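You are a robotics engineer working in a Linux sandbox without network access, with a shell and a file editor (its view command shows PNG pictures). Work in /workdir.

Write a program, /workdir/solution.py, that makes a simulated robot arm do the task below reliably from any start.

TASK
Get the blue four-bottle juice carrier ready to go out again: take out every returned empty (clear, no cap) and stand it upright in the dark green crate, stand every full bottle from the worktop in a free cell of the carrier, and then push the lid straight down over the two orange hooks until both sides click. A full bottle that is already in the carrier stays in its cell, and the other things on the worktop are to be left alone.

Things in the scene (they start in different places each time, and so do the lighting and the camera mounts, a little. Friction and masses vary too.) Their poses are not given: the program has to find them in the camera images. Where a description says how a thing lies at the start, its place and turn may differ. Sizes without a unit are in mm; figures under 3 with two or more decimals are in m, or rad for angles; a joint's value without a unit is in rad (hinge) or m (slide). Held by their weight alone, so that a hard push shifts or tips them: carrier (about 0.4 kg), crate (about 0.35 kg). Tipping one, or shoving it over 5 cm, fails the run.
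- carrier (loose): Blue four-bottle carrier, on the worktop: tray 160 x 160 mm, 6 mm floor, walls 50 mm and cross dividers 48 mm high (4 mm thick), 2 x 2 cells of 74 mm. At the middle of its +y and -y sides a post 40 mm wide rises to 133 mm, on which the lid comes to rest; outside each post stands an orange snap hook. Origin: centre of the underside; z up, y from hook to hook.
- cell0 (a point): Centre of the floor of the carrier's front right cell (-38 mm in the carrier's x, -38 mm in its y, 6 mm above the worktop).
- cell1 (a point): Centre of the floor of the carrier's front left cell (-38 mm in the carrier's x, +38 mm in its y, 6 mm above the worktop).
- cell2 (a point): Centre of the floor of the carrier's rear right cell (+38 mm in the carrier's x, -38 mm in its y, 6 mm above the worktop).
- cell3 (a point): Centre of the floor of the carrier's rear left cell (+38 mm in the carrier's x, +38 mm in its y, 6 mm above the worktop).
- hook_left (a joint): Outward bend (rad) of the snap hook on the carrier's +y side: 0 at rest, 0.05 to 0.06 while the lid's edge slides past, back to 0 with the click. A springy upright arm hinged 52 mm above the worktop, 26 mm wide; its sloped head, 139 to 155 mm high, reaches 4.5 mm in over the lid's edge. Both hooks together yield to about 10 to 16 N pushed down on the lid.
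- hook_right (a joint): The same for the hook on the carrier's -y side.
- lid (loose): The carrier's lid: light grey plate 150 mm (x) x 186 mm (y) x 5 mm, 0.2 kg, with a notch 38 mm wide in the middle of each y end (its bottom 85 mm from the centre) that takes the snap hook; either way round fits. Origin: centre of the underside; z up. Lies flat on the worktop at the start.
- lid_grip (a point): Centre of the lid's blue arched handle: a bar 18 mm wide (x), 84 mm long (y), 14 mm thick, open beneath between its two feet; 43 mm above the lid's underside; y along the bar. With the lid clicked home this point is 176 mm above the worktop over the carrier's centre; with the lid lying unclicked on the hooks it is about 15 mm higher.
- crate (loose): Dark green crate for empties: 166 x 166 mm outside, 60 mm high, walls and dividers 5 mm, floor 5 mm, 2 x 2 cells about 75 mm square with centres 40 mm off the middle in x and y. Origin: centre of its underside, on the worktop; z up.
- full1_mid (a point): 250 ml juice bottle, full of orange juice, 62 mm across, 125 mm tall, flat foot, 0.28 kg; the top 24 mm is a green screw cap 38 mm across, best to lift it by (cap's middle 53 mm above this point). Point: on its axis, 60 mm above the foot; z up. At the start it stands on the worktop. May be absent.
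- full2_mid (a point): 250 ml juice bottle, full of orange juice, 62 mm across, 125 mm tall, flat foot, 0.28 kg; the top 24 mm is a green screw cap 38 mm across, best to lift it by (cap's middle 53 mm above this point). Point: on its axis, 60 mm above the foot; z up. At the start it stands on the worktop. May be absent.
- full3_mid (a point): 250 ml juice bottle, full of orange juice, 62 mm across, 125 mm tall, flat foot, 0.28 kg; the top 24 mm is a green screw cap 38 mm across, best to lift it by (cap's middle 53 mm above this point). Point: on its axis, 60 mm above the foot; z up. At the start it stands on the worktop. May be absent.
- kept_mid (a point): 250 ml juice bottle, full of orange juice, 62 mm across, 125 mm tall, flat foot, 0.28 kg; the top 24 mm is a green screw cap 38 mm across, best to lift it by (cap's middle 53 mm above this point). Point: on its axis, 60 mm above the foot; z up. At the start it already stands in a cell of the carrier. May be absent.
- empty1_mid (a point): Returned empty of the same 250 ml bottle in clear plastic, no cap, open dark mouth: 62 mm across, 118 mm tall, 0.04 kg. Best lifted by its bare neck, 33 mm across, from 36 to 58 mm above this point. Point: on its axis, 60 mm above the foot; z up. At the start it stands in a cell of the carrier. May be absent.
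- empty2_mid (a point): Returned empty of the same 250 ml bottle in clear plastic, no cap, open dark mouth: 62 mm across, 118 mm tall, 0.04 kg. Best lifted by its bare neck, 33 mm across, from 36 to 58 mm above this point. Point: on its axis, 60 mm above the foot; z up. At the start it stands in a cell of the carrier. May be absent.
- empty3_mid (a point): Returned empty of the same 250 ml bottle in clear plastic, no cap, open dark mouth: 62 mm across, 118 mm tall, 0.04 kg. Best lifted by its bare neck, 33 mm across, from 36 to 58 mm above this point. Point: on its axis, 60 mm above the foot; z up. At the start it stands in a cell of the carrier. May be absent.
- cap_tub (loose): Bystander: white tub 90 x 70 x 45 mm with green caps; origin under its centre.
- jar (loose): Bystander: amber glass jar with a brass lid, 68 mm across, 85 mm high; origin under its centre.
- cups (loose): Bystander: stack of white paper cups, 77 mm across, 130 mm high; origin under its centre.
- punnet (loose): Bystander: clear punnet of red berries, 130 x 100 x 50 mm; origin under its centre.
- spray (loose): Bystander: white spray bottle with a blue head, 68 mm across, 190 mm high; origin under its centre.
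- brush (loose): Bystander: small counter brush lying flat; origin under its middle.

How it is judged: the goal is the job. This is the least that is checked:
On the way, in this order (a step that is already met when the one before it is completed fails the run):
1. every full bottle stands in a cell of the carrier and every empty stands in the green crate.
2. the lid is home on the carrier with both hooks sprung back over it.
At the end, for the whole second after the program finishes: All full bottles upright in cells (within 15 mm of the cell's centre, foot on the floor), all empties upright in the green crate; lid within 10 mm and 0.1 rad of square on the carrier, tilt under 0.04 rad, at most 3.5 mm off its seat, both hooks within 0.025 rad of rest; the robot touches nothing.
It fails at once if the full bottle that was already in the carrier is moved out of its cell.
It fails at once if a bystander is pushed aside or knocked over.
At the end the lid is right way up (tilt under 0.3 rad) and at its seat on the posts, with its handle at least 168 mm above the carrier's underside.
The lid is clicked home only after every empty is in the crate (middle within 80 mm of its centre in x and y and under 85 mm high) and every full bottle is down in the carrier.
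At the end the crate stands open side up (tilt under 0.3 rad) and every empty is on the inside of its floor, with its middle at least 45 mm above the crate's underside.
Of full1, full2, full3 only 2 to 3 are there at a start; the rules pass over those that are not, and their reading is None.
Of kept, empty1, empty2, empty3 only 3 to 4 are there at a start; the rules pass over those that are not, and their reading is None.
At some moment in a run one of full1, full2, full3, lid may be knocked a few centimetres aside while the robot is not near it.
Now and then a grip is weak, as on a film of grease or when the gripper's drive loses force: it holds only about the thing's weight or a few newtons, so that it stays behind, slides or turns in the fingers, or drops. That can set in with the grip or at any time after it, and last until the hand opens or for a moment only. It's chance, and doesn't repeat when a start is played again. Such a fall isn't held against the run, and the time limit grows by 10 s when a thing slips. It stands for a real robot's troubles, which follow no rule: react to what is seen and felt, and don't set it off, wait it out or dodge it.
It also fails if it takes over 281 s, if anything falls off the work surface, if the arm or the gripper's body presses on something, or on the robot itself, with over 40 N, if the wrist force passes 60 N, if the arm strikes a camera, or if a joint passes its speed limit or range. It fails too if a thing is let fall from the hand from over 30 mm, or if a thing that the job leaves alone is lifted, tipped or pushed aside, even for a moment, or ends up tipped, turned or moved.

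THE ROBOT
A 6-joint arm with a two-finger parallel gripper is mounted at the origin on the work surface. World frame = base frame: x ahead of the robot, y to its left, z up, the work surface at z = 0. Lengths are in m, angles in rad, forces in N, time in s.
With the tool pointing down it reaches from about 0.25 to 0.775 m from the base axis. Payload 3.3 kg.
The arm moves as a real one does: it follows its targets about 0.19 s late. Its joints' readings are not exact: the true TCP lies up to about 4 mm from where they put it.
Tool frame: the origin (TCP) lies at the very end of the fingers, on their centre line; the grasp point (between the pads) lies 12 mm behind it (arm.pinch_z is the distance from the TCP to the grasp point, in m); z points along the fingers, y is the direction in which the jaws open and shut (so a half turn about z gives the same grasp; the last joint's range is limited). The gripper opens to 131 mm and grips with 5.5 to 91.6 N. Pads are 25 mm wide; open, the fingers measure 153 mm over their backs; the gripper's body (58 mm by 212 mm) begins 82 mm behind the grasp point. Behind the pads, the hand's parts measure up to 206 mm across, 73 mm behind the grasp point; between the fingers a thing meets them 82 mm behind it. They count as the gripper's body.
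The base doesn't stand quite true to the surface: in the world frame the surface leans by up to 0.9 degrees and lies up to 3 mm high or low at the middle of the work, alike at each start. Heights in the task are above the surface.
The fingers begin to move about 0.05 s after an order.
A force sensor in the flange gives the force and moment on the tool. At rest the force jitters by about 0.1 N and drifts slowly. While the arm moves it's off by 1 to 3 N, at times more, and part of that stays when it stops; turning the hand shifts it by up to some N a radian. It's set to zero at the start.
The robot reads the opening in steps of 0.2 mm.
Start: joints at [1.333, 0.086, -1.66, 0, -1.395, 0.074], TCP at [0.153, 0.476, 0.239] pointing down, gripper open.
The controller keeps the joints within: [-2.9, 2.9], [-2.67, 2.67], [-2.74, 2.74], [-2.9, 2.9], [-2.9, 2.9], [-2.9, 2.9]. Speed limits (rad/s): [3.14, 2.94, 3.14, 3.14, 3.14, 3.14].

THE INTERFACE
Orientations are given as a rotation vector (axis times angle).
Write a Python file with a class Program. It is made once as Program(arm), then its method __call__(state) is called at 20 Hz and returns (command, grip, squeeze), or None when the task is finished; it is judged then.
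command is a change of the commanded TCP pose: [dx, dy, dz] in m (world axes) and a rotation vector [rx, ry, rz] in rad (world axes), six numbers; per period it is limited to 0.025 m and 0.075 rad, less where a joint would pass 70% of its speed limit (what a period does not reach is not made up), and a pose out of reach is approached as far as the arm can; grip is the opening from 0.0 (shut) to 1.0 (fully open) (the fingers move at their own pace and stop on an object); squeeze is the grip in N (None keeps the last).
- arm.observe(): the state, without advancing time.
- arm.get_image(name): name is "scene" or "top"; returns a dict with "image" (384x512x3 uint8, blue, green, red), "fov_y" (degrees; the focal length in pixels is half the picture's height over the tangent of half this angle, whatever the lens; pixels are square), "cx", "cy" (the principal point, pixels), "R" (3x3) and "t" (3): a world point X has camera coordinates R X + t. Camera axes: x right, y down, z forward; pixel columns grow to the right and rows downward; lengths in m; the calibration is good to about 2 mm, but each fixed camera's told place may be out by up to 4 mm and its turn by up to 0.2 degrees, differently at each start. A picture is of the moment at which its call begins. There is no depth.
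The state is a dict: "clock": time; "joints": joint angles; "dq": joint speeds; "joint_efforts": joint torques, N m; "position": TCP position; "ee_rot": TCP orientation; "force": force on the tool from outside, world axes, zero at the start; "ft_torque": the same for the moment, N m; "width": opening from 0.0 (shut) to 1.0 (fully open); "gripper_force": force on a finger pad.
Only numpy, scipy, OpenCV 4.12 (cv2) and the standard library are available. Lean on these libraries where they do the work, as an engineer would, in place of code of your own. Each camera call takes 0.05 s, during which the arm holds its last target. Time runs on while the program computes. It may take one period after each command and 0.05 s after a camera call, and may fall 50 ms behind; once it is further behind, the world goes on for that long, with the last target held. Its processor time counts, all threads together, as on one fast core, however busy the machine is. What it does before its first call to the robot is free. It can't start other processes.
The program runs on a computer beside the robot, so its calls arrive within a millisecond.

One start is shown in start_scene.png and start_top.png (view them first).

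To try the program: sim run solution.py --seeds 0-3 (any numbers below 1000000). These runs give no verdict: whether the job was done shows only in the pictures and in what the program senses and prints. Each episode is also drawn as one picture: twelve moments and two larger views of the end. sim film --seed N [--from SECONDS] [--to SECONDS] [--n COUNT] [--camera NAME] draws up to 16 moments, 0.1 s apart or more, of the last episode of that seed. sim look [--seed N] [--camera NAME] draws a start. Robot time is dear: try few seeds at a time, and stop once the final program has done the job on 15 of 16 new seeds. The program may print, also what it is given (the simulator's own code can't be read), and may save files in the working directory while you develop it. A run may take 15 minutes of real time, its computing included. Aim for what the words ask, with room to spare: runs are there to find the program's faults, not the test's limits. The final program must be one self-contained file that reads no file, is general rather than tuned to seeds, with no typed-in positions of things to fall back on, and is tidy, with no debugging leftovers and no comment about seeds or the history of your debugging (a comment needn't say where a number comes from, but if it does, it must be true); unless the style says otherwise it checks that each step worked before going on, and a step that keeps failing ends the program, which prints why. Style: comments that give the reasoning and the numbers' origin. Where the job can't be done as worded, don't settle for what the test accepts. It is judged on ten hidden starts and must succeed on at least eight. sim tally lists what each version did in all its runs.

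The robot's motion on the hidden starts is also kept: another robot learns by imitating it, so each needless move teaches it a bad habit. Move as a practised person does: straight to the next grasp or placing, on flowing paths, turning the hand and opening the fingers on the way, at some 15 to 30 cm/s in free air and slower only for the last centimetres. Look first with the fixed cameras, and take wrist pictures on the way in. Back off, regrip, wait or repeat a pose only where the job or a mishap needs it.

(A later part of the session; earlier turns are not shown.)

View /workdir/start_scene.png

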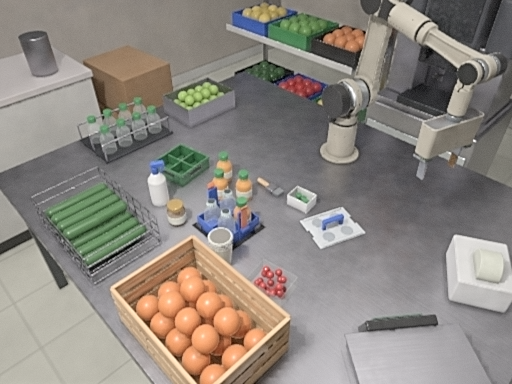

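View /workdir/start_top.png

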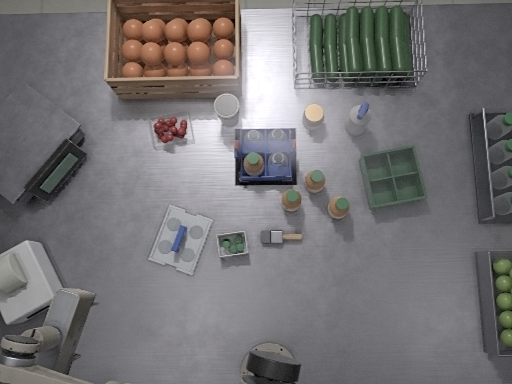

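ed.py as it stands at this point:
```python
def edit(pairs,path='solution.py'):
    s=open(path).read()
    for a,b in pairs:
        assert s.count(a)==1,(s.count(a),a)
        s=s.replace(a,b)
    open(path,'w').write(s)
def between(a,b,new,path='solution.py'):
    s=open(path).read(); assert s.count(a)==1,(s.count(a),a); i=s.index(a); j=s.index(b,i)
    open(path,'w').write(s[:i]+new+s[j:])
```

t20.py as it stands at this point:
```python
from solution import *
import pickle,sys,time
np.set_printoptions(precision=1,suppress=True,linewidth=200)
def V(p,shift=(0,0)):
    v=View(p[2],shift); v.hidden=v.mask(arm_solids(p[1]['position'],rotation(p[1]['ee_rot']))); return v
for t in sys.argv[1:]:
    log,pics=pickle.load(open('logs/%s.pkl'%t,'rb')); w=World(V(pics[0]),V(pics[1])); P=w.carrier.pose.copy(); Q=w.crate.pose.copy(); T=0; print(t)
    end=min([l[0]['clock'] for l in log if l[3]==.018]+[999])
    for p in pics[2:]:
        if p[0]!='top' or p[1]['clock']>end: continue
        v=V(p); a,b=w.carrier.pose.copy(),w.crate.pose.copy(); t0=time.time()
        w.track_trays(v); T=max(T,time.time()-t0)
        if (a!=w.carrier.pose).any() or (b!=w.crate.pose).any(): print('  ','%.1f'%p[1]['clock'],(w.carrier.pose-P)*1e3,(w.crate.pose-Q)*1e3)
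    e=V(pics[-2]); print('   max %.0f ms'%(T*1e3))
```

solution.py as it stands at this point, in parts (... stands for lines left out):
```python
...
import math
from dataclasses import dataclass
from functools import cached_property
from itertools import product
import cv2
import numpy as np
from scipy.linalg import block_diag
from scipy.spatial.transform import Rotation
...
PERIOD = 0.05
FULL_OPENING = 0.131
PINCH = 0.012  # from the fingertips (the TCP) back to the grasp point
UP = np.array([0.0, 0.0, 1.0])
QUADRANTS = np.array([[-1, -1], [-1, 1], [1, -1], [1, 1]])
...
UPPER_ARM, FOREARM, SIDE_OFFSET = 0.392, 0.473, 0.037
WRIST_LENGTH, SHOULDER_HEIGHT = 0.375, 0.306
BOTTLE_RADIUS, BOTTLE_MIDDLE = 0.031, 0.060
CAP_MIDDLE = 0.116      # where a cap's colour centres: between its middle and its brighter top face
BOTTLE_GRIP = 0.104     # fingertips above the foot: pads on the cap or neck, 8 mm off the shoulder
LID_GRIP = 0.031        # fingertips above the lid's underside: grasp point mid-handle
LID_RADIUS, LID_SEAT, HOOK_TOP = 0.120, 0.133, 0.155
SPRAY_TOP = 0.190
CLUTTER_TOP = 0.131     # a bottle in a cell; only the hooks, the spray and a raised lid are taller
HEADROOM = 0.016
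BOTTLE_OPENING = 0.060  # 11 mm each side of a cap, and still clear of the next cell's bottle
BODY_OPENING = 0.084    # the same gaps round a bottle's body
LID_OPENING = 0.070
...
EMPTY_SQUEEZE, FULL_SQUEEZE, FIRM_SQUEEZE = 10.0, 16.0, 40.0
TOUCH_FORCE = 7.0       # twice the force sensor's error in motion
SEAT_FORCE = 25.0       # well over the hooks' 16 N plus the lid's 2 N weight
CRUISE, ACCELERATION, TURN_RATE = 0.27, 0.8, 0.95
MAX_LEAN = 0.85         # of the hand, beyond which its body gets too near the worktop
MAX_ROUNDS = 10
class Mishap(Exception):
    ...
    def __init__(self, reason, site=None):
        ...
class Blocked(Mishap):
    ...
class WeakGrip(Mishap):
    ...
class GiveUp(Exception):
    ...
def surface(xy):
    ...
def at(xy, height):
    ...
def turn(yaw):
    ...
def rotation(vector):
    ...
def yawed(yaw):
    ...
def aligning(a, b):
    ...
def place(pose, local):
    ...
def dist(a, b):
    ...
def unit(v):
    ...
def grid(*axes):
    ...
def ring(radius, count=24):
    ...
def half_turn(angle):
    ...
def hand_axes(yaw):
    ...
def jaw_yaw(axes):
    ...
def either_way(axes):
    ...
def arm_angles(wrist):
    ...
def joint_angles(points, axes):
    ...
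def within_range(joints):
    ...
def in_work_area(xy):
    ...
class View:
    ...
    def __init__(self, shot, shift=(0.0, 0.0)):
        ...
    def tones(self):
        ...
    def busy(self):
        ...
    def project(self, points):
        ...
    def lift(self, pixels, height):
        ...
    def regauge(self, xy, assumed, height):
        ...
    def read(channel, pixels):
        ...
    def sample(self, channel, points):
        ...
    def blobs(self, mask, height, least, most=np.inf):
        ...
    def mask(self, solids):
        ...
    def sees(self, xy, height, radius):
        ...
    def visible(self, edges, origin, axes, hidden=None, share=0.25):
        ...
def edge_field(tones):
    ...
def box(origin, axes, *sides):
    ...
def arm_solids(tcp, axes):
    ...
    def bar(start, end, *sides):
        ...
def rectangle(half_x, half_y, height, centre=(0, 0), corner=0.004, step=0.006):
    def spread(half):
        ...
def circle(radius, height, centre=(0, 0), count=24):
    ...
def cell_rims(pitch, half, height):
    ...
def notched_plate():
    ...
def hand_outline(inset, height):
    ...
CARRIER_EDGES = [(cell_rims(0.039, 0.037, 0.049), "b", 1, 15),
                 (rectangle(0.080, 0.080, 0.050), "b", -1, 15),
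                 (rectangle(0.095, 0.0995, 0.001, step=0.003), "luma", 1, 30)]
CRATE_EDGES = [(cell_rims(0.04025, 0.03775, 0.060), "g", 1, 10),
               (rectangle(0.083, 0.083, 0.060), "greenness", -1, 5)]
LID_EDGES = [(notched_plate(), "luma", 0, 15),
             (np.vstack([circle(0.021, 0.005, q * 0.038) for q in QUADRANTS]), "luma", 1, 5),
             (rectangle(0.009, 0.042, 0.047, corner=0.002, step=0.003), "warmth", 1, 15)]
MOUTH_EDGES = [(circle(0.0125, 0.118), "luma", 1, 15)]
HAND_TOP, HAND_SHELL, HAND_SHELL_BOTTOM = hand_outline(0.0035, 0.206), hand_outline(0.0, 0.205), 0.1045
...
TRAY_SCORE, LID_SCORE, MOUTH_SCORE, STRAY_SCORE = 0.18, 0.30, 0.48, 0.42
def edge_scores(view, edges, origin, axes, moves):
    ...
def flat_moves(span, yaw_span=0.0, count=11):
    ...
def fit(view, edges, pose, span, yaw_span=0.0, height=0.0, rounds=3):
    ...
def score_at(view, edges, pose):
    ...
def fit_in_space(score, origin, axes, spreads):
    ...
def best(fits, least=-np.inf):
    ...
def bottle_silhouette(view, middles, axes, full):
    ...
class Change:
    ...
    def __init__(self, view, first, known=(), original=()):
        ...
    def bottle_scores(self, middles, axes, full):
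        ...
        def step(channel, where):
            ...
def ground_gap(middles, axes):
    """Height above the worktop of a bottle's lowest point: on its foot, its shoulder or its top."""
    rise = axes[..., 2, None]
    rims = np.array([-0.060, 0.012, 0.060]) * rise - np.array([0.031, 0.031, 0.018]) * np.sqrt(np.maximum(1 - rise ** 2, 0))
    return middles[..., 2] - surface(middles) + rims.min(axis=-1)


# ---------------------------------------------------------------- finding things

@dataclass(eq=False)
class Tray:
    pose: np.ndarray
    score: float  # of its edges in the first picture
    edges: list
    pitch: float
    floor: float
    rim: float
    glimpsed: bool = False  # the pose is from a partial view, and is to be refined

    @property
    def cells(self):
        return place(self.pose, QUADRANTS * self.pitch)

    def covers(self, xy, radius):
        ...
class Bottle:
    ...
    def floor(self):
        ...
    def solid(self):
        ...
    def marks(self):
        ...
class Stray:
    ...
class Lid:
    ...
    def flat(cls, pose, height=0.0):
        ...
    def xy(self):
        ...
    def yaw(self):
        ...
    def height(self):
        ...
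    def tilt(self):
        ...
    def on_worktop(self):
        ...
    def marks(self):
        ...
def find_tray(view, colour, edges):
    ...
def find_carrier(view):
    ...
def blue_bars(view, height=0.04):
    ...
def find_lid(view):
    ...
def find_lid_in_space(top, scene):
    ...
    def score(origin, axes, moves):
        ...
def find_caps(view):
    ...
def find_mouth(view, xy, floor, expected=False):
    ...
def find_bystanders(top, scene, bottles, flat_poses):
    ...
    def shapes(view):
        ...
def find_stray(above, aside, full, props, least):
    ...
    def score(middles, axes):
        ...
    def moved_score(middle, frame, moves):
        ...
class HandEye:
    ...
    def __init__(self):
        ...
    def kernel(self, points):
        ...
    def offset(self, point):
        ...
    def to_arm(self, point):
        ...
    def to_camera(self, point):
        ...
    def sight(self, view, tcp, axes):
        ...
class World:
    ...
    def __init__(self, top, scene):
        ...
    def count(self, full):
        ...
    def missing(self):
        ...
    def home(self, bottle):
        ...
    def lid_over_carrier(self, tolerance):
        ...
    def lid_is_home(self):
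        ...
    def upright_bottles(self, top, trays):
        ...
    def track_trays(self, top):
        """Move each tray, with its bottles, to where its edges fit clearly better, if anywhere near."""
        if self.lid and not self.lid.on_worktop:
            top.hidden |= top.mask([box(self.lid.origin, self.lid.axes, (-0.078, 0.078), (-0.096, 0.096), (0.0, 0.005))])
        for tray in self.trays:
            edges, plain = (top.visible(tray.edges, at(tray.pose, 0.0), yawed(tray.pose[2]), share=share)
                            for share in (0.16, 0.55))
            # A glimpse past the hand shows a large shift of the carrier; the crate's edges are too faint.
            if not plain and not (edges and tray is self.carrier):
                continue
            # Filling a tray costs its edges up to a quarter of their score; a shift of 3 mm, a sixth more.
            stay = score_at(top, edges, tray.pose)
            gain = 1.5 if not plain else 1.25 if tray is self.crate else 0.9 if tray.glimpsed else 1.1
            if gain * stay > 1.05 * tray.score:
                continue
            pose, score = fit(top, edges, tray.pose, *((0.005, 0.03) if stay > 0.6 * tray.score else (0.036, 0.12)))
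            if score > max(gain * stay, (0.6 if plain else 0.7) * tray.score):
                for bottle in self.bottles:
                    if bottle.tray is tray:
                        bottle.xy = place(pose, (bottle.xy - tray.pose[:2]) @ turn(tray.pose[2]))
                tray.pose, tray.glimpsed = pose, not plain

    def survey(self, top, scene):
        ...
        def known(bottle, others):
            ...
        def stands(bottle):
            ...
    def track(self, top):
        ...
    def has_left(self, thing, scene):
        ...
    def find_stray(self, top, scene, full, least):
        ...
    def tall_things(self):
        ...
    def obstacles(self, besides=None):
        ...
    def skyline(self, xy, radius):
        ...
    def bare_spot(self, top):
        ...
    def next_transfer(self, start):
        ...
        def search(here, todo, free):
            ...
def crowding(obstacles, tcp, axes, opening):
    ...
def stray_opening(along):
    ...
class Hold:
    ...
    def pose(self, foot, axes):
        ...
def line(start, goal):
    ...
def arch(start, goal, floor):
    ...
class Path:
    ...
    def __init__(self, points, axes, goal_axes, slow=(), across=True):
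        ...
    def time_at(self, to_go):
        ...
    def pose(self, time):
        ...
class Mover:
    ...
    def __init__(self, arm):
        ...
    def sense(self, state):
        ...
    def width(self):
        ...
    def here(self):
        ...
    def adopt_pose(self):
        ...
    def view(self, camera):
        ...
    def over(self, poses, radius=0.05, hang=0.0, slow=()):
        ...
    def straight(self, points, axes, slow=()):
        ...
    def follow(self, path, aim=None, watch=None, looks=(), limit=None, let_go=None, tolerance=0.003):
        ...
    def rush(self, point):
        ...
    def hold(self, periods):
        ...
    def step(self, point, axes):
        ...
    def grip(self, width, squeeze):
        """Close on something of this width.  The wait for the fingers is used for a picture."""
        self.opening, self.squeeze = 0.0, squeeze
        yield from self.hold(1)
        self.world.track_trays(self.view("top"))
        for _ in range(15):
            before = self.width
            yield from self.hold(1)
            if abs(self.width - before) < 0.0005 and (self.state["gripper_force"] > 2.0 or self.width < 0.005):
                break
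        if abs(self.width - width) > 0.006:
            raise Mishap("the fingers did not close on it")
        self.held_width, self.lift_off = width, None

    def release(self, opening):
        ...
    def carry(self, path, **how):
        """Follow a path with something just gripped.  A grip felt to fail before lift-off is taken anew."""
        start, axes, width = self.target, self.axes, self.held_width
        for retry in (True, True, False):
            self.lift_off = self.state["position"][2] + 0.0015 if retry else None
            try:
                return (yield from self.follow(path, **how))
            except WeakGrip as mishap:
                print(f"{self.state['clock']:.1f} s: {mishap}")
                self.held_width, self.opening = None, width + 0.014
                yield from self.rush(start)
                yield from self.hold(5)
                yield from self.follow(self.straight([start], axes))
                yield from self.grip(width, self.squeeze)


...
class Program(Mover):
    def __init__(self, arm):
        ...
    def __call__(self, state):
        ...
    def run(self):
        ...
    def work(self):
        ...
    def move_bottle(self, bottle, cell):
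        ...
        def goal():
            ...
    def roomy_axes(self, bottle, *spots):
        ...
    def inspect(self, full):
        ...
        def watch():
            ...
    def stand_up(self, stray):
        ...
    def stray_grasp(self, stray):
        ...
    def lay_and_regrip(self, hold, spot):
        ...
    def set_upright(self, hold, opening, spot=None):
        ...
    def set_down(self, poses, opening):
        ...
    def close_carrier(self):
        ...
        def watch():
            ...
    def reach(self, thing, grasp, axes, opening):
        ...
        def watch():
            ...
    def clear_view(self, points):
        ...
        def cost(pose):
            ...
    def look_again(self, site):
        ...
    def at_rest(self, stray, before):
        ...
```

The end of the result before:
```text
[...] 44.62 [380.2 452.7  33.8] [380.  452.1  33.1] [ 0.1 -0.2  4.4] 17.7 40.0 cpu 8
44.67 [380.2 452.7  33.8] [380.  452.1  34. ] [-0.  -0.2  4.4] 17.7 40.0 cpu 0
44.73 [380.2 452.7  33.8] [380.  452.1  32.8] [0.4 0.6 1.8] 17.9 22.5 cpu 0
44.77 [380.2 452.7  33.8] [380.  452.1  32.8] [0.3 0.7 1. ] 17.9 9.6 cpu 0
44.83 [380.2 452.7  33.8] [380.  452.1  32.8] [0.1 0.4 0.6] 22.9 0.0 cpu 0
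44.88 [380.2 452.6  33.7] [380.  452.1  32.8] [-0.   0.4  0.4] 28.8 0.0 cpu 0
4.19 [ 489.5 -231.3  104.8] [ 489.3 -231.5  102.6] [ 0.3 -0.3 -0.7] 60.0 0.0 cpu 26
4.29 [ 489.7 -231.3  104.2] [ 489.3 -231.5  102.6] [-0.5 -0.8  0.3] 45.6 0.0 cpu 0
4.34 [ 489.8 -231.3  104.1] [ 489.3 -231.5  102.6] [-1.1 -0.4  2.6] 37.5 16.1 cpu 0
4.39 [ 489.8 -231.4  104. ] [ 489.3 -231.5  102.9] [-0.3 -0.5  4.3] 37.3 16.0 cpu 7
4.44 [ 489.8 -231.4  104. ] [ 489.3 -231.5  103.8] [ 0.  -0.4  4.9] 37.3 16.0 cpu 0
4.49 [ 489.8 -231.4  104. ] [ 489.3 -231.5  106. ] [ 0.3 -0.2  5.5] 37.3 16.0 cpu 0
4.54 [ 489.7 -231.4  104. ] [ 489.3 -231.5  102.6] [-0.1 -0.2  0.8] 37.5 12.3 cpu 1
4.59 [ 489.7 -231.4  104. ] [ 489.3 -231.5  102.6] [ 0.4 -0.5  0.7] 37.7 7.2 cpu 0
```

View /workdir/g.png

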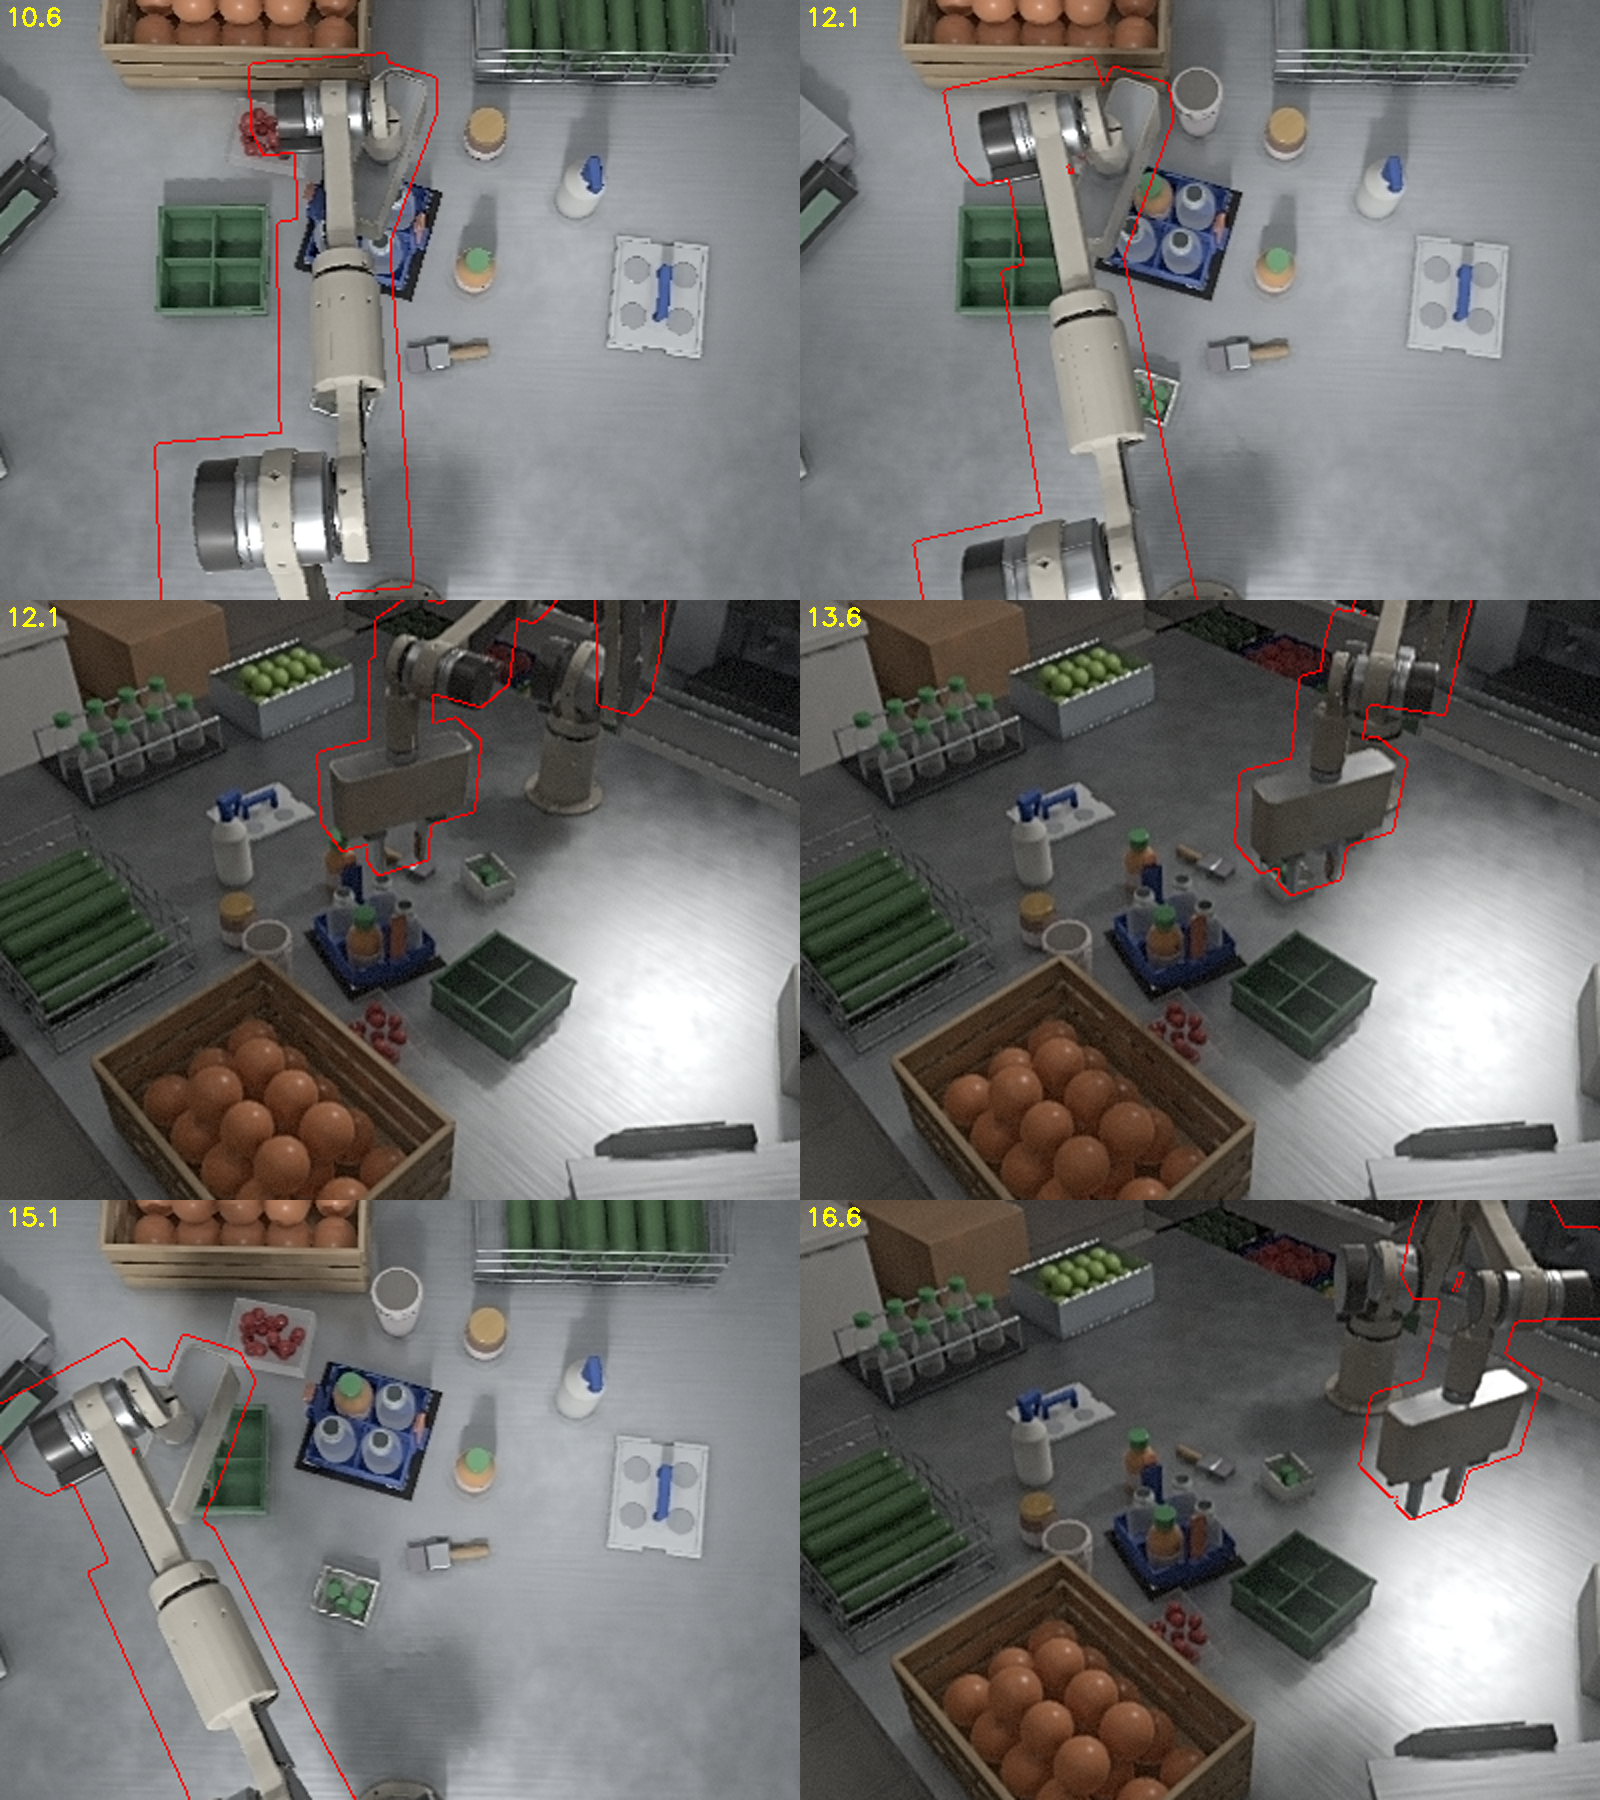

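```bash
cd /workdir && python - <<'E'
from solution import *
import pickle
np.set_printoptions(precision=1,suppress=True,linewidth=200)
def V(p,shift=(0,0)):
    v=View(p[2],shift); v.hidden=v.mask(arm_solids(p[1]['position'],rotation(p[1]['ee_rot']))); return v
log,pics=pickle.load(open('logs/s18.pkl','rb')); w=World(V(pics[0]),V(pics[1])); print([b.xy*1e3 for b in w.bottles],w.carrier.cells*1e3)
for i,p in enumerate(pics):
    if p[0]=='top' and 10<p[1]['clock']<17:
        v=V(p); w.track_trays(v); print(p[1]['clock'],w.carrier.pose*1e3,[(b.full,b.cell,b.xy*1e3) for b in w.upright_bottles(v,w.trays)], [ (dist(c,w.carrier.cells).min()*1e3).round(1) for c in find_caps(v)])
        if pics[i+1][0]=='scene':
            s=V(pics[i+1],w.scene_shift)
            for b in w.upright_bottles(v,w.trays):
                if b.full: print('    ',s.sample(s.green,b.marks[1]+b.floor*UP)*100)
E
```

```text
[array([ 492.8, -229.4]), array([ 567.4, -103.5]), array([598.9,  48.6]), array([614.1, 124.6]), array([671.7,  33.7])] [[597.1  49.1]
 [613.2 124.4]
 [672.4  33. ]
 [688.5 108.3]]
10.6417 [ 637.2   69.9 -254.9] [(True, None, array([ 566.9, -103.8]))] [np.float64(147.9)]
12.0917 [ 637.    70.4 -258.2] [(True, None, array([ 567.3, -103.6])), (False, 0, array([593.7,  45. ])), (False, 2, array([666.6,  25.4]))] [np.float64(148.4)]
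     [28.4 28.6 26.3 13.6 29.3 24.9]
13.5917 [ 637.    70.4 -258.2] [(True, None, array([ 567.3, -103.6])), (True, 3, array([678.9,  92.4])), (False, 0, array([593.7,  45. ])), (False, 1, array([612. , 119.9])), (False, 2, array([666.6,  25.4]))] [np.float64(148.4), np.float64(6.0)]
     [27.9 31.3 31.4 28.2 31.7 26.3]
     [29.6 30.1 27.8 24.2 31.5 25.5]
15.0833 [ 637.    70.4 -258.2] [(True, None, array([ 567.2, -103.6])), (True, 3, array([678.8,  92.4])), (False, 0, array([593.7,  45. ])), (False, 1, array([612. , 119.9])), (False, 2, array([666.3,  25.8]))] [np.float64(148.4), np.float64(6.0)]
16.5833 [ 637.    70.4 -258.2] [(True, None, array([ 567.2, -103.6])), (True, 3, array([678.8,  92.4])), (False, 0, array([593.2,  44.8])), (False, 1, array([612. , 119.9])), (False, 2, array([666.6,  25.4]))] [np.float64(148.4), np.float64(6.0)]
     [28.6 32.  31.6 28.1 31.7 25.3]
     [30.2 30.4 26.7 25.2 31.3 25.9]
```

```bash
cd /workdir && cat > replay.py <<'E'
import pickle,sys,numpy as np, solution as S
np.set_printoptions(precision=4,suppress=True,linewidth=200)
log,pics=pickle.load(open('logs/%s.pkl'%sys.argv[1],'rb'))
class A:
    k=0
    def observe(s): return pics[s.k][1]
    def get_image(s,n):
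        assert pics[s.k][0]==n,(s.k,n); s.k+=1; return pics[s.k-1][2]
sv=S.World.survey
def f(w,*a):
    sv(w,*a); print('survey',p.state['clock'],w.missing(),w.lid and w.lid.origin,[(b.full,b.cell,b.xy) for b in w.bottles])
S.World.survey=f
tr=S.World.track_trays
def g(w,*a):
    q=w.carrier.pose.copy(); tr(w,*a)
    if (q!=w.carrier.pose).any(): print('tray',p.state['clock'],w.carrier.pose-q)
S.World.track_trays=g
p=S.Program(A())
for l in log:
    if l[0]['clock']>float(sys.argv[2]): break
    p(l[0])
E
python replay.py s18 19
```

```text
4.5 s: the grip has gone weak
tray 10.6417 [ 0.0352 -0.0188 -0.0444]
10.6 s: the thing to pick up has been moved
survey 12.0917 [False] [ 0.5389 -0.4004 -0.0022] [(True, None, array([ 0.5673, -0.1036])), (False, 1, array([0.6513, 0.107 ])), (True, 3, array([0.7249, 0.0874]))]
survey 13.5917 [True, False] [ 0.5391 -0.4004 -0.0022] [(True, None, array([ 0.5673, -0.1036]))]
tray 16.5833 [-0.0404  0.0096 -0.0089]
survey 16.5833 [] [ 0.5391 -0.4003 -0.0022] [(True, None, array([ 0.5672, -0.1036])), (True, 3, array([0.6788, 0.0924])), (False, 0, array([0.5935, 0.045 ])), (False, 1, array([0.6122, 0.1198])), (False, 2, array([0.6663, 0.0254]))]
```

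```bash
cd /workdir && python - <<'E'
from ed import *
edit([('''            pose, score = fit(top, edges, tray.pose, *((0.005, 0.03) if stay > 0.6 * tray.score else (0.036, 0.12)))
            if score > max(gain * stay, (0.6 if plain else 0.7) * tray.score):
''','''            if stay > 0.6 * tray.score:
                fits = [fit(top, edges, tray.pose, 0.005, 0.03)]
            elif plain:
                fits = [fit(top, edges, start, 0.036, 0.12) for start in (tray.pose, tray.first_pose)]
            else:  # any wider, and one of the few edges in view could be taken for its neighbour
                fits = [fit(top, edges, tray.pose, 0.015, 0.1)]
            pose = best(fits, max(gain * stay, (0.6 if plain else 0.7) * tray.score))
            if pose is not None:
'''),
('''    @property
    def cells(self):''','''    def __post_init__(self):
        self.first_pose = self.pose

    @property
    def cells(self):'''),
('''        self.held_width, self.lift_off = width, None
''','''        self.held_width, self.lift_off = width, self.state["position"][2] + 0.0015
'''),
('''            self.lift_off = self.state["position"][2] + 0.0015 if retry else None
''','''            if not retry:
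                self.lift_off = None
'''),
('''        """Follow a path with something just gripped.  A grip felt to fail before lift-off is taken anew."""''',
'''        """Follow a path with something in the hand.  A grip felt to fail before lift-off is taken anew."""'''),
('''and (self.state["gripper_force"] > 2.0 or self.width < 0.005):''','''and (self.state["gripper_force"] > 0.5 * squeeze or self.width < 0.005):'''),
])
E
python replay.py s18 11; python t20.py s1 s6 s7 r0 r10 r12 r2 s16 s17 s19 s20 s21 s22| grep -v max | tr '\n' ' '; sed -n '/^def hand_outline/,/^class Mover/p' solution.py | sed -n 1,520p
```

```text
4.5 s: the grip has gone weak
tray 10.6417 [-0.0057 -0.0083 -0.0407]
s1    41.6 [-2.4  2.8 12.2] [0. 0. 0.] s6    23.3 [-0.3  4.1 -1.1] [0. 0. 0.]    24.4 [-0.   3.7 -3.3] [0. 0. 0.] s7    32.7 [-8.  -3.6 -8.9] [0. 0. 0.] r0    52.3 [ -7.2   0.8 -44.4] [0. 0. 0.] r10    21.6 [ 5.6 -2.  35.6] [0. 0. 0.]    31.8 [ 3.  -1.  58.9] [0. 0. 0.] r12    16.5 [ 14.    1.3 133.3] [0. 0. 0.]    22.1 [ 11.8   0.4 112.2] [0. 0. 0.]    26.7 [ 11.8   0.4 112.2] [  9.2  -2.8 -53.3] r2    13.7 [ -9.7  -2.7 118.5] [0. 0. 0.]    17.8 [-11.   -2.3 118.5] [0. 0. 0.]    31.8 [-12.8 -26.  115.6] [0. 0. 0.] s16 s17 s19 s20 s21 s22 def hand_outline(inset, height):
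    """The hand's 58 x 212 mm shell with its rounded corners; the short ends count double."""
    half, radius = np.array([0.029, 0.106]) - inset, 0.012 - inset
    sides = rectangle(*half, height, corner=radius, step=0.004)
    corners = [circle(radius, height, q * (half - radius), 16) for q in QUADRANTS]
    return np.vstack([sides, sides[sides[:, 3] == 0]]
                     + [c[(c[:, 3:] * q > 0.1).all(axis=1)] for c, q in zip(corners, QUADRANTS)])


# Measured in pictures: the black mat fixed under the carrier, the lid's four grey discs, the
# dark mouth of an empty, and the heights above the TCP of the hand's shell and its grey top.
CARRIER_EDGES = [(cell_rims(0.039, 0.037, 0.049), "b", 1, 15),
                 (rectangle(0.080, 0.080, 0.050), "b", -1, 15),
                 (rectangle(0.095, 0.0995, 0.001, step=0.003), "luma", 1, 30)]
CRATE_EDGES = [(cell_rims(0.04025, 0.03775, 0.060), "g", 1, 10),
               (rectangle(0.083, 0.083, 0.060), "greenness", -1, 5)]
LID_EDGES = [(notched_plate(), "luma", 0, 15),
             (np.vstack([circle(0.021, 0.005, q * 0.038) for q in QUADRANTS]), "luma", 1, 5),
             (rectangle(0.009, 0.042, 0.047, corner=0.002, step=0.003), "warmth", 1, 15)]
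MOUTH_EDGES = [(circle(0.0125, 0.118), "luma", 1, 15)]
HAND_TOP, HAND_SHELL, HAND_SHELL_BOTTOM = hand_outline(0.0035, 0.206), hand_outline(0.0, 0.205), 0.1045

# Scores (0 to 1) between what the real things and what their look-alikes reach in pictures.
TRAY_SCORE, LID_SCORE, MOUTH_SCORE, STRAY_SCORE = 0.18, 0.30, 0.48, 0.42


def edge_scores(view, edges, origin, axes, moves):
    """How well the edges match the picture after each small move (shift, rotation vector).

    The picture is read once along each sample's normal; a move only picks from that profile.
    """
    per_pixel, half_step = 6, 3
    total, count = 0.0, 0
    for outline, channel, sign, contrast in edges:
        arm = outline[:, :3] @ axes.T
        outward = outline[:, 3:] @ axes[:, :2].T
        pixels = view.project(origin + arm)
        jacobian = (view.project((origin + arm)[:, None] + 1e-4 * np.eye(3)) - pixels[:, None]) / 1e-4
        across = unit(np.einsum("ni,nij->nj", np.cross(axes[:, 2], outward), jacobian)[:, ::-1] * [1, -1])
        gain = np.einsum("nij,nj->ni", jacobian, across)
        facing = np.sign(np.sum(gain * outward, axis=1, keepdims=True))
        across, gain = across * facing, gain * facing
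        shifts = moves @ (np.c_[gain, np.cross(arm, gain)].T * per_pixel)
        reach = int(np.abs(shifts).max()) + half_step + 1
        offsets = np.arange(-reach, reach + 1) / per_pixel
        profile = view.read(getattr(view, channel), pixels[:, None] + across[:, None] * offsets[:, None])
        step = profile[:, 2 * half_step:] - profile[:, :-2 * half_step]
        step = step * sign if sign else np.abs(step)
        response = step / (np.abs(step) + contrast)
        index = (shifts + (reach - half_step + 0.5)).astype(np.intp) + np.arange(len(outline)) * response.shape[1]
        total = total + response.ravel()[index].sum(axis=1)
        count += len(outline)
    return total / count


def flat_moves(span, yaw_span=0.0, count=11):
    shifts = np.linspace(-span, span, count)
    yaws = np.linspace(-yaw_span, yaw_span, 7) if yaw_span else [0.0]
    return grid(shifts, shifts, [0.0], [0.0], [0.0], yaws).reshape(-1, 6)


def fit(view, edges, pose, span, yaw_span=0.0, height=0.0, rounds=3):
    """Best flat pose near the given one, by ever finer grids, and its score."""
    pose = np.array(pose, float)
    for _ in range(rounds):
        moves = flat_moves(span, yaw_span, max(11, 1 + 2 * round(span / 0.0036)))  # steps of about a pixel at most
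        scores = edge_scores(view, edges, at(pose, height), yawed(pose[2]), moves)
        pose += moves[scores.argmax(), [0, 1, 5]]
        span, yaw_span = span / 3, yaw_span / 3
    return pose, scores.max()


def score_at(view, edges, pose):
    return fit(view, edges, pose, 0.0007, 0.008, rounds=1)[1]


def fit_in_space(score, origin, axes, spreads):
    """Refine a pose by ever narrower sampling of score(origin, axes, moves)."""
    draws = np.random.default_rng(0).normal(size=(500, 6)) * spreads
    for shrink in 0.7 ** np.arange(7):
        scores = score(origin, axes, draws * shrink)
        move = draws[np.argsort(scores)[-10:]].mean(axis=0) * shrink
        origin, axes = origin + move[:3], rotation(move[3:]) @ axes
    return (origin, axes), scores.max()


def best(fits, least=-np.inf):
    """Of (pose, score) pairs the highest-scoring pose, if that is good enough."""
    pose, score = max(fits, key=lambda found: found[1], default=(None, -np.inf))
    return pose if score > least else None


def bottle_silhouette(view, middles, axes, full):
    """Outlines of bottles with these middles and foot-to-top axes: pixels, normals, heights on the bottle."""
    # Height, radius and slope of the side, read off pictures of lying bottles.
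    neck, top = (0.019, 0.125) if full else (0.0165, 0.118)
    side = [(z, BOTTLE_RADIUS, 0.0) for z in np.linspace(0.005, 0.065, 7)]
    side += [(0.073, 0.030, -0.3), (0.080, 0.027, -0.6), (0.088, 0.0215, -0.7), (0.103, neck, 0.0), (0.113, neck, 0.0)]
    z, radius, slope = np.array(side + [(0.0, BOTTLE_RADIUS, 0.0)] * 3 + [(top, neck, 0.0)] * 2).T
    pixels = view.project(middles)
    along = (view.project(middles + 1e-3 * axes) - pixels) / 1e-3
    size = radius * view.focal / (middles @ view.R[2] + view.t[2])[:, None]
    end_on = np.abs(np.sum(axes * unit(middles - view.eye), axis=1, keepdims=True)) + 1e-3
    # Each cross-section appears as an ellipse; `phase` is the sine of where the outline touches it.
    phase = np.clip(-slope * end_on / np.sqrt(np.maximum(1 - end_on ** 2, 1e-3)), -1, 1)
    phase[:, len(side):] = -0.5, -0.85, -0.98, 0.7, 0.97  # round the foot and the top
    girth = np.sqrt(1 - phase ** 2)
    ahead = unit(along + 1e-9)[:, None]
    spine = pixels[:, None] + (z - BOTTLE_MIDDLE)[:, None] * along[:, None] + (size * end_on * phase)[..., None] * ahead
    points, normals = [], []
    for across in (ahead[..., ::-1] * [1, -1], ahead[..., ::-1] * [-1, 1]):
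        points.append(spine + (size * girth)[..., None] * across)
        normals.append(unit((phase / end_on)[..., None] * ahead + girth[..., None] * across))
    return np.hstack(points), np.hstack(normals), np.tile(z, 2)


class Change:
    """What a picture shows that the same camera's first picture did not.

    Even a clear bottle stands out in the ratio of the two, where all that has stayed cancels.
    The solids of the bottles `known` to stand in the picture are left out, and those of the
    `original` bottles count less, since one that has gone leaves a ghost of its own shape.
    """

    def __init__(self, view, first, known=(), original=()):
        self.view = view
        self.open = (view.hidden | first.hidden | view.mask(known)) == 0
        floor = 0.01 ** 2  # about twice the noise in the slope
        field = edge_field(view.tones - first.tones)
        before, now = (edge_field(picture.tones)[..., 2] + 4 * floor for picture in (first, view))
        fresh = np.minimum(now / before, np.where(view.mask(original), np.float32(0.6), np.float32(1))) * self.open
        self.edges = field[..., :2] * (fresh / (field[..., 2] + floor))[..., None]
        self.orange, self.green = (np.maximum(a - np.maximum(b, 0), 0) * self.open
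                                   for a, b in ((view.orange, first.orange), (view.green, first.green)))

    def bottle_scores(self, middles, axes, full):
        """Evidence, from 0 to 1, for bottles at these poses."""
        points, normals, heights = bottle_silhouette(self.view, *np.broadcast_arrays(middles, axes), full)
        x, y = normals[..., 0], normals[..., 1]
        field = View.read(self.edges, points)
        evidence = np.mean(field[..., 0] * (x * x - y * y) + field[..., 1] * 2 * x * y, axis=1)
        if not full:
            return evidence

        def step(channel, where):
            inner, outer = (View.read(channel, points[:, where] + side * normals[:, where]) for side in (-1.5, 1.5))
            return np.mean((inner - outer) / (np.abs(inner - outer) + 0.06), axis=1)

        # A full one also has juice just inside its outline, except at the label, and a green cap.
        label, cap = (heights > 0.02) & (heights < 0.06), heights > 0.1
        return 0.6 * evidence + 0.3 * step(self.orange, ~label & ~cap) + 0.2 * step(self.green, cap)


def ground_gap(middles, axes):
    """Height above the worktop of a bottle's lowest point: on its foot, its shoulder or its top."""
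    rise = axes[..., 2, None]
    rims = np.array([-0.060, 0.012, 0.060]) * rise - np.array([0.031, 0.031, 0.018]) * np.sqrt(np.maximum(1 - rise ** 2, 0))
    return middles[..., 2] - surface(middles) + rims.min(axis=-1)


# ---------------------------------------------------------------- finding things

@dataclass(eq=False)
class Tray:
    pose: np.ndarray
    score: float  # of its edges in the first picture
    edges: list
    pitch: float
    floor: float
    rim: float
    glimpsed: bool = False  # the pose is from a partial view, and is to be refined

    def __post_init__(self):
        self.first_pose = self.pose

    @property
    def cells(self):
        return place(self.pose, QUADRANTS * self.pitch)

    def covers(self, xy, radius):
        """Whether a disc overlaps the tray in plan."""
        outside = np.abs((xy - self.pose[:2]) @ turn(self.pose[2])) - 2 * self.pitch - 0.003
        return np.linalg.norm(np.maximum(outside, 0)) < radius


@dataclass(eq=False)
class Bottle:
    """A bottle standing on the worktop, or in a cell of a tray."""
    full: bool
    xy: np.ndarray
    tray: Tray = None
    cell: int = None

    @property
    def floor(self):
        return self.tray.floor if self.tray else 0.0

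    @property
    def solid(self):
        """Corners of its hull, with a pixel to spare."""
        return np.vstack([at(self.xy + ring(radius, 12), self.floor + z)
                          for radius, z in ((0.035, 0.0), (0.035, 0.08), (0.023, 0.128))])

    @property
    def marks(self):
        """A colour, and points on the thing that show it."""
        return "green", at(self.xy + ring(0.009, 6), np.tile([0.110, 0.122], 3))


@dataclass(eq=False)
class Stray:
    """A bottle that has fallen over; axis points from its foot to its top."""
    full: bool
    middle: np.ndarray
    axis: np.ndarray


@dataclass(eq=False)
class Lid:
    origin: np.ndarray
    axes: np.ndarray

    @classmethod
    def flat(cls, pose, height=0.0):
        return cls(at(pose, height), yawed(pose[2]))

    @property
    def xy(self):
        return self.origin[:2]

    @property
    def yaw(self):
        return np.arctan2(self.axes[1, 0], self.axes[0, 0])

    @property
    def height(self):
        return self.origin[2] - surface(self.xy)

    @property
    def tilt(self):
        return np.arccos(min(self.axes[2, 2], 1.0))

    @property
    def on_worktop(self):
        return self.height < 0.005 and self.tilt < 0.06

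    @property
    def marks(self):
        return "blue", box(self.origin, self.axes, [0.0], np.linspace(-0.035, 0.035, 6), [0.045])


def find_tray(view, colour, edges):
    fits = []
    for patch in view.blobs(colour > 0.08, 0.045, 600)[:2]:
        centre = cv2.minAreaRect(patch.astype(np.float32))[0]
        rough = [fit(view, edges, [*centre, yaw], 0.018, 0.09, rounds=1) for yaw in np.radians(np.arange(-40, 41, 10))]
        fits.append(fit(view, edges, best(rough), 0.006, 0.04))
    return best(fits, TRAY_SCORE)


def find_carrier(view):
    pose = find_tray(view, view.blue, CARRIER_EDGES)
    if pose is not None:  # the tray is square; the orange hooks tell which way it stands
        heads = np.array([[0.0, 0.087], [0.0, -0.087]])
        orange = [view.sample(view.orange, at(place(pose, heads @ turn(a)), 0.148)).min() for a in (0, np.pi / 2)]
        pose[2] += np.pi / 2 * np.argmax(orange)
    return pose


def blue_bars(view, height=0.04):
    """Flat poses, y along each, of the small blue patches: the lid's handle and the spray's head."""
    poses = []
    for patch in view.blobs(view.blue > 0.07, height, 25, 600):
        across = np.linalg.eigh(np.cov(patch.T))[1][:, 0]
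        poses.append(np.array([*patch.mean(axis=0), np.arctan2(across[1], across[0])]))
    return poses


def find_lid(view):
    """Flat pose of the lid, taken to lie on the worktop."""
    return best([fit(view, LID_EDGES, bar, 0.012, 0.12) for bar in blue_bars(view)], LID_SCORE)


def find_lid_in_space(top, scene):
    """The lid wherever it rests: the top camera gives a line of sight, the other the height."""
    def score(origin, axes, moves):
        return sum(edge_scores(view, LID_EDGES, origin, axes, moves) for view in (top, scene)) / 2

    nudges = np.random.default_rng(0).normal(size=(60, 6)) * np.repeat([0.003, 0.06], 3)
    fits = []
    for tilts in (np.zeros((1, 2)), np.vstack([ring(0.25, 6), ring(0.5, 10)])):
        for bar in blue_bars(top):
            rough = []
            for height in np.arange(0.04, 0.21, 0.008):
                handle = at(top.regauge(bar, 0.04, height), height)
                for tilt in tilts:
                    axes = yawed(bar[2]) @ rotation([*tilt, 0.0])
                    origin = handle - 0.04 * axes[:, 2]
                    rough.append(((origin, axes), score(origin, axes, nudges).max()))
            fits += [fit_in_space(score, *pose, np.repeat([0.003, 0.06], 3))
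                     for pose, _ in sorted(rough, key=lambda found: found[1])[-2:]]
        if best(fits, LID_SCORE + 0.08):  # clearly found lying about level
            break
    pose = best(fits, LID_SCORE)
    if pose is None:
        return None
    lid = Lid(*pose)
    return Lid.flat(fit(top, LID_EDGES, [*lid.xy, lid.yaw], 0.004, 0.03)[0]) if lid.on_worktop else lid


def find_caps(view):
    """Plan positions of the full bottles in plain view, taken to stand on the worktop."""
    caps = []
    for patch in view.blobs(view.green > 0.08, CAP_MIDDLE, 45, 260):
        square = patch.mean(axis=0) + grid(*[np.linspace(-0.03, 0.03, 31)] * 2)
        green = view.sample(view.greenness, at(square, CAP_MIDDLE))
        weight = np.clip(green / max(np.percentile(green, 90), 1.0) * 2.5 - 0.75, 1e-9, 1)
        xy = np.average(square.reshape(-1, 2), axis=0, weights=weight.ravel())
        # Juice round the near side tells a bottle from the loose caps in the tub.
        juice = np.mean(view.sample(view.orange, at(xy + ring(0.024), 0.085)) > 0.06)
        if juice > 0.3 and view.sees(xy, CAP_MIDDLE, 0.03):
            caps.append(xy)
    return caps


def find_mouth(view, xy, floor, expected=False):
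    """Plan position of an upright empty near xy, by its dark mouth in a pale ring.

    Light falling into the mouth can make it faint, so less is asked of one that is expected.
    """
    span = 0.010 if floor else 0.035  # only a cell keeps it in place
    pose = best([fit(view, MOUTH_EDGES, [*xy, 0.0], span, height=floor)], MOUTH_SCORE - 0.17 * expected)
    return None if pose is None else pose[:2]


def find_bystanders(top, scene, bottles, flat_poses):
    """Columns (x, y, radius, top), as high as both pictures show something other than worktop.

    The bottles and the things at the flat poses are left out.
    """
    def shapes(view):
        edges = cv2.morphologyEx(np.uint8(view.busy), cv2.MORPH_CLOSE, np.ones((5, 5)))
        outlines, _ = cv2.findContours(edges, cv2.RETR_EXTERNAL, cv2.CHAIN_APPROX_SIMPLE)
        return cv2.erode(cv2.drawContours(np.zeros_like(edges), outlines, -1, 1, cv2.FILLED), np.ones((3, 3)))

    above, aside = shapes(top), shapes(scene)
    above[cv2.dilate(top.mask([bottle.solid for bottle in bottles]), np.ones((7, 7))) | top.hidden > 0] = 0
    xy = grid(np.arange(0.1, 0.86, 0.008), np.arange(-0.6, 0.6, 0.008)).reshape(-1, 2)
    xy = xy[top.sample(above, at(xy, 0.01)) > 0]
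    for pose in flat_poses:
        xy = xy[np.abs((xy - pose[:2]) @ turn(pose[2])).max(axis=1) > 0.112]
    heights = np.arange(0.01, CLUTTER_TOP, 0.01)
    filled = [top.sample(above, at(xy, z)) & scene.sample(aside, at(xy, z)) for z in heights]
    tops = 0.01 * np.cumprod(filled, axis=0).sum(axis=0)
    return np.c_[xy, 0.06 * tops, tops][tops > 0]  # the radius allows for the cups' flare


def find_stray(above, aside, full, props, least):
    """A bottle in any attitude, from the changes in the top and scene pictures.

    props are the plan positions of the things that can hold a bottle off the worktop.
    """
    top = above.view

    def score(middles, axes):
        evidence = (above.bottle_scores(middles, axes, full) + aside.bottle_scores(middles, axes, full)) / 2
        # None is sunk into the worktop, and one that nothing props up either lies or stands on it.
        gap, rise = ground_gap(middles, axes), np.abs(axes[..., 2])
        unsupported = 8 * np.maximum(gap - 0.002, 0) + 0.6 * np.minimum(rise, np.arccos(np.minimum(rise, 1)))
        propped = dist(middles[..., None, :], props).min(axis=-1) < 0.14
        return evidence - 15 * np.maximum(-gap - 0.002, 0) - np.where(propped, 0, unsupported)

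    def moved_score(middle, frame, moves):
        return score(middle + moves[:, :3], rotation(moves[:, 3:]) @ frame[:, 2])

    # From above, try every heading wherever there are edges that were not there before.
    likely = (cv2.blur(np.linalg.norm(above.edges, axis=2), (25, 25)) > 0.08) & above.open
    if full:
        likely &= cv2.dilate(above.orange, np.ones((15, 15))) > 0.06
    spots = [xy for xy in top.lift(np.argwhere(likely[::2, ::2])[:, ::-1] * 2, BOTTLE_RADIUS) if in_work_area(xy)]
    if not spots:
        return None
    spots = at(spots, BOTTLE_RADIUS)
    headings = np.c_[ring(1.0), np.zeros(24)]
    attitudes = np.vstack([headings * np.cos(rise) + UP * np.sin(rise) for rise in np.linspace(-1.5, 1.5, 11)])
    promise = np.max([above.bottle_scores(spots, heading, full) for heading in headings], axis=0)
    fits = []
    for _ in range(12):
        spot = spots[promise.argmax()]
        promise[dist(spots, spot) < 0.02] = 0
        # Lying on the worktop is the likeliest rest and gets a head start.
        heading = headings[score(spot, headings).argmax()]
        pose, value = fit_in_space(moved_score, spot, aligning(UP, heading), [0.005, 0.005, 0, 0, 0, 0.15])
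        fits.append((pose, value + 0.03))
        # Otherwise slide along the top camera's line of sight, trying every attitude.
        rough = []
        for height in np.arange(BOTTLE_RADIUS, 0.14, 0.008):
            middle = at(top.regauge(spot, BOTTLE_RADIUS, height), height)
            scores = score(middle, attitudes)
            rough.append(((middle, aligning(UP, attitudes[scores.argmax()])), scores.max()))
        fits.append(fit_in_space(moved_score, *best(rough), np.repeat([0.005, 0.15], 3)))
    pose = best(fits, least)
    return None if pose is None else Stray(full, pose[0], pose[1][:, 2])


class HandEye:
    """Where the top camera sees things, less where the joints would read them.

    A Gaussian process over the worktop, fitted to sightings of the hand.
    """

    def __init__(self):
        self.places, self.shifts, self.covers = np.zeros((0, 2)), [], []
        self.weights = np.zeros((0, 2))

    def kernel(self, points):
        """The camera's error is much the same everywhere; the arm's changes with its pose."""
        return 0.005 ** 2 + 0.003 ** 2 * np.exp(-0.5 * (dist(points[..., None, :], self.places) / 0.3) ** 2)

    def offset(self, point):
        return np.r_[self.kernel(point) @ self.weights, 0.0]

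    def to_arm(self, point):
        return point - self.offset(point)

    def to_camera(self, point):
        return point + self.offset(point)

    def sight(self, view, tcp, axes):
        frame = yawed(jaw_yaw(axes) - np.pi / 2)
        shell = HAND_SHELL.copy()
        # On the side facing the camera the silhouette is the shell's lower edge.
        facing = np.sum(shell[:, 3:] * ((view.eye - tcp) @ frame - shell[:, :3])[:, :2], axis=1) > 0
        shell[facing, 2] = HAND_SHELL_BOTTOM
        # The shell is beige, its top and most of the background grey; brightness can step either way.
        edges = [(HAND_TOP, "warmth", 1, 4), (shell, "warmth", -1, 4), (HAND_TOP, "luma", 0, 15), (shell, "luma", 0, 15)]
        edges = view.visible(edges, tcp, frame, view.mask(arm_solids(tcp, axes)[2:]))
        if edges is None:
            return
        moves = flat_moves(0.016, count=33)
        scores = edge_scores(view, edges, tcp, frame, moves)
        # The spread of the near-best shifts says in which direction this sighting is sure.
        weights = np.exp((scores - scores.max()) / 0.012)
        self.places = np.vstack([self.places, tcp[:2]])
        self.shifts.append(np.average(moves[:, :2], axis=0, weights=weights))
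        self.covers.append(np.cov(moves[:, :2].T, aweights=weights, ddof=0) / 2 + np.eye(2) * 0.0007 ** 2)
        kernel, covers, doubt = self.kernel(self.places), np.array(self.covers), 1.0
        for _ in range(3):  # reweighted, so that a false sighting counts for little
            system = np.kron(kernel, np.eye(2)) + block_diag(*(covers * doubt))
            self.weights = np.linalg.solve(system, np.ravel(self.shifts)).reshape(-1, 2)
            misses = self.shifts - kernel @ self.weights
            doubt = 1 + np.einsum("ni,nij,nj->n", misses, np.linalg.inv(covers), misses)[:, None, None] / 4


# ---------------------------------------------------------------- what is where

class World:
    """The things on the worktop, in the top camera's coordinates.  What the hand holds is left out."""

    def __init__(self, top, scene):
        carrier, crate, lid = find_carrier(top), find_tray(top, top.green, CRATE_EDGES), find_lid(top)
        for name, pose in (("carrier", carrier), ("crate", crate), ("lid", lid)):
            if pose is None:
                raise GiveUp(f"cannot find the {name}")
        self.carrier = Tray(carrier, score_at(top, CARRIER_EDGES, carrier), CARRIER_EDGES, 0.0385, 0.006, 0.050)
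        self.crate = Tray(crate, score_at(top, CRATE_EDGES, crate), CRATE_EDGES, 0.040, 0.005, 0.060)
        self.trays = self.carrier, self.crate
        self.lid = Lid.flat(lid)
        self.sprays = [bar[:2] for bar in blue_bars(top, SPRAY_TOP - 0.015)
                       if dist(bar, lid) > 0.09 and dist(bar, carrier) > 0.14]
        self.bottles = self.upright_bottles(top, [self.carrier])
        self.first_solids = [bottle.solid for bottle in self.bottles]
        self.stock = {full: self.count(full) for full in (True, False)}
        # The pixel shift that makes the scene camera agree with the top one.
        shifts = [scene.project(at(fit(scene, edges, pose, 0.025)[0], 0.0)) - scene.project(at(pose, 0.0))
                  for edges, pose in ((CARRIER_EDGES, carrier), (CRATE_EDGES, crate), (LID_EDGES, lid))]
        self.scene_shift = np.median(shifts, axis=0)
        scene.centre += self.scene_shift
        self.bystanders = find_bystanders(top, scene, self.bottles, (carrier, crate, lid))
        self.first_views = top, scene
        self.surveyed_scene = scene

    def count(self, full):
        return sum(bottle.full == full for bottle in self.bottles)

    def missing(self):
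        """The kinds of bottle (full or not) of which one is not accounted for."""
        return [full for full in (True, False) if self.count(full) < self.stock[full]]

    def home(self, bottle):
        return self.carrier if bottle.full else self.crate

    def lid_over_carrier(self, tolerance):
        """Whether the lid is up on the carrier and square to it, within (x, y, yaw) tolerances."""
        lid, pose = self.lid, self.carrier.pose
        if lid is None or lid.height < LID_SEAT - 0.008:
            return False
        return np.all(np.abs([*(lid.xy - pose[:2]) @ turn(pose[2]), half_turn(lid.yaw - pose[2])]) < tolerance)

    def lid_is_home(self):
        """Both notches nearer their seats than the 15 mm higher at which they lie on the hooks."""
        return (self.lid_over_carrier([0.01, 0.01, 0.1])
                and self.lid.height + 0.085 * abs(self.lid.axes[2, 1]) < LID_SEAT + 0.007)

    # ---- keeping it up to date

    def upright_bottles(self, top, trays):
        bottles = [Bottle(True, xy) for xy in find_caps(top)]
        for tray in trays:
            for cell, centre in enumerate(tray.cells):
                capped = next((bottle for bottle in bottles if dist(bottle.xy, centre) < 0.014), None)
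                if capped:
                    capped.xy = top.regauge(capped.xy, CAP_MIDDLE, CAP_MIDDLE + tray.floor)
                    capped.tray, capped.cell = tray, cell
                elif top.sees(centre, 0.124, 0.025) and (xy := find_mouth(top, centre, tray.floor)) is not None:
                    bottles.append(Bottle(False, xy, tray, cell))
        return bottles

    def track_trays(self, top):
        """Move each tray, with its bottles, to where its edges fit clearly better, if anywhere near."""
```

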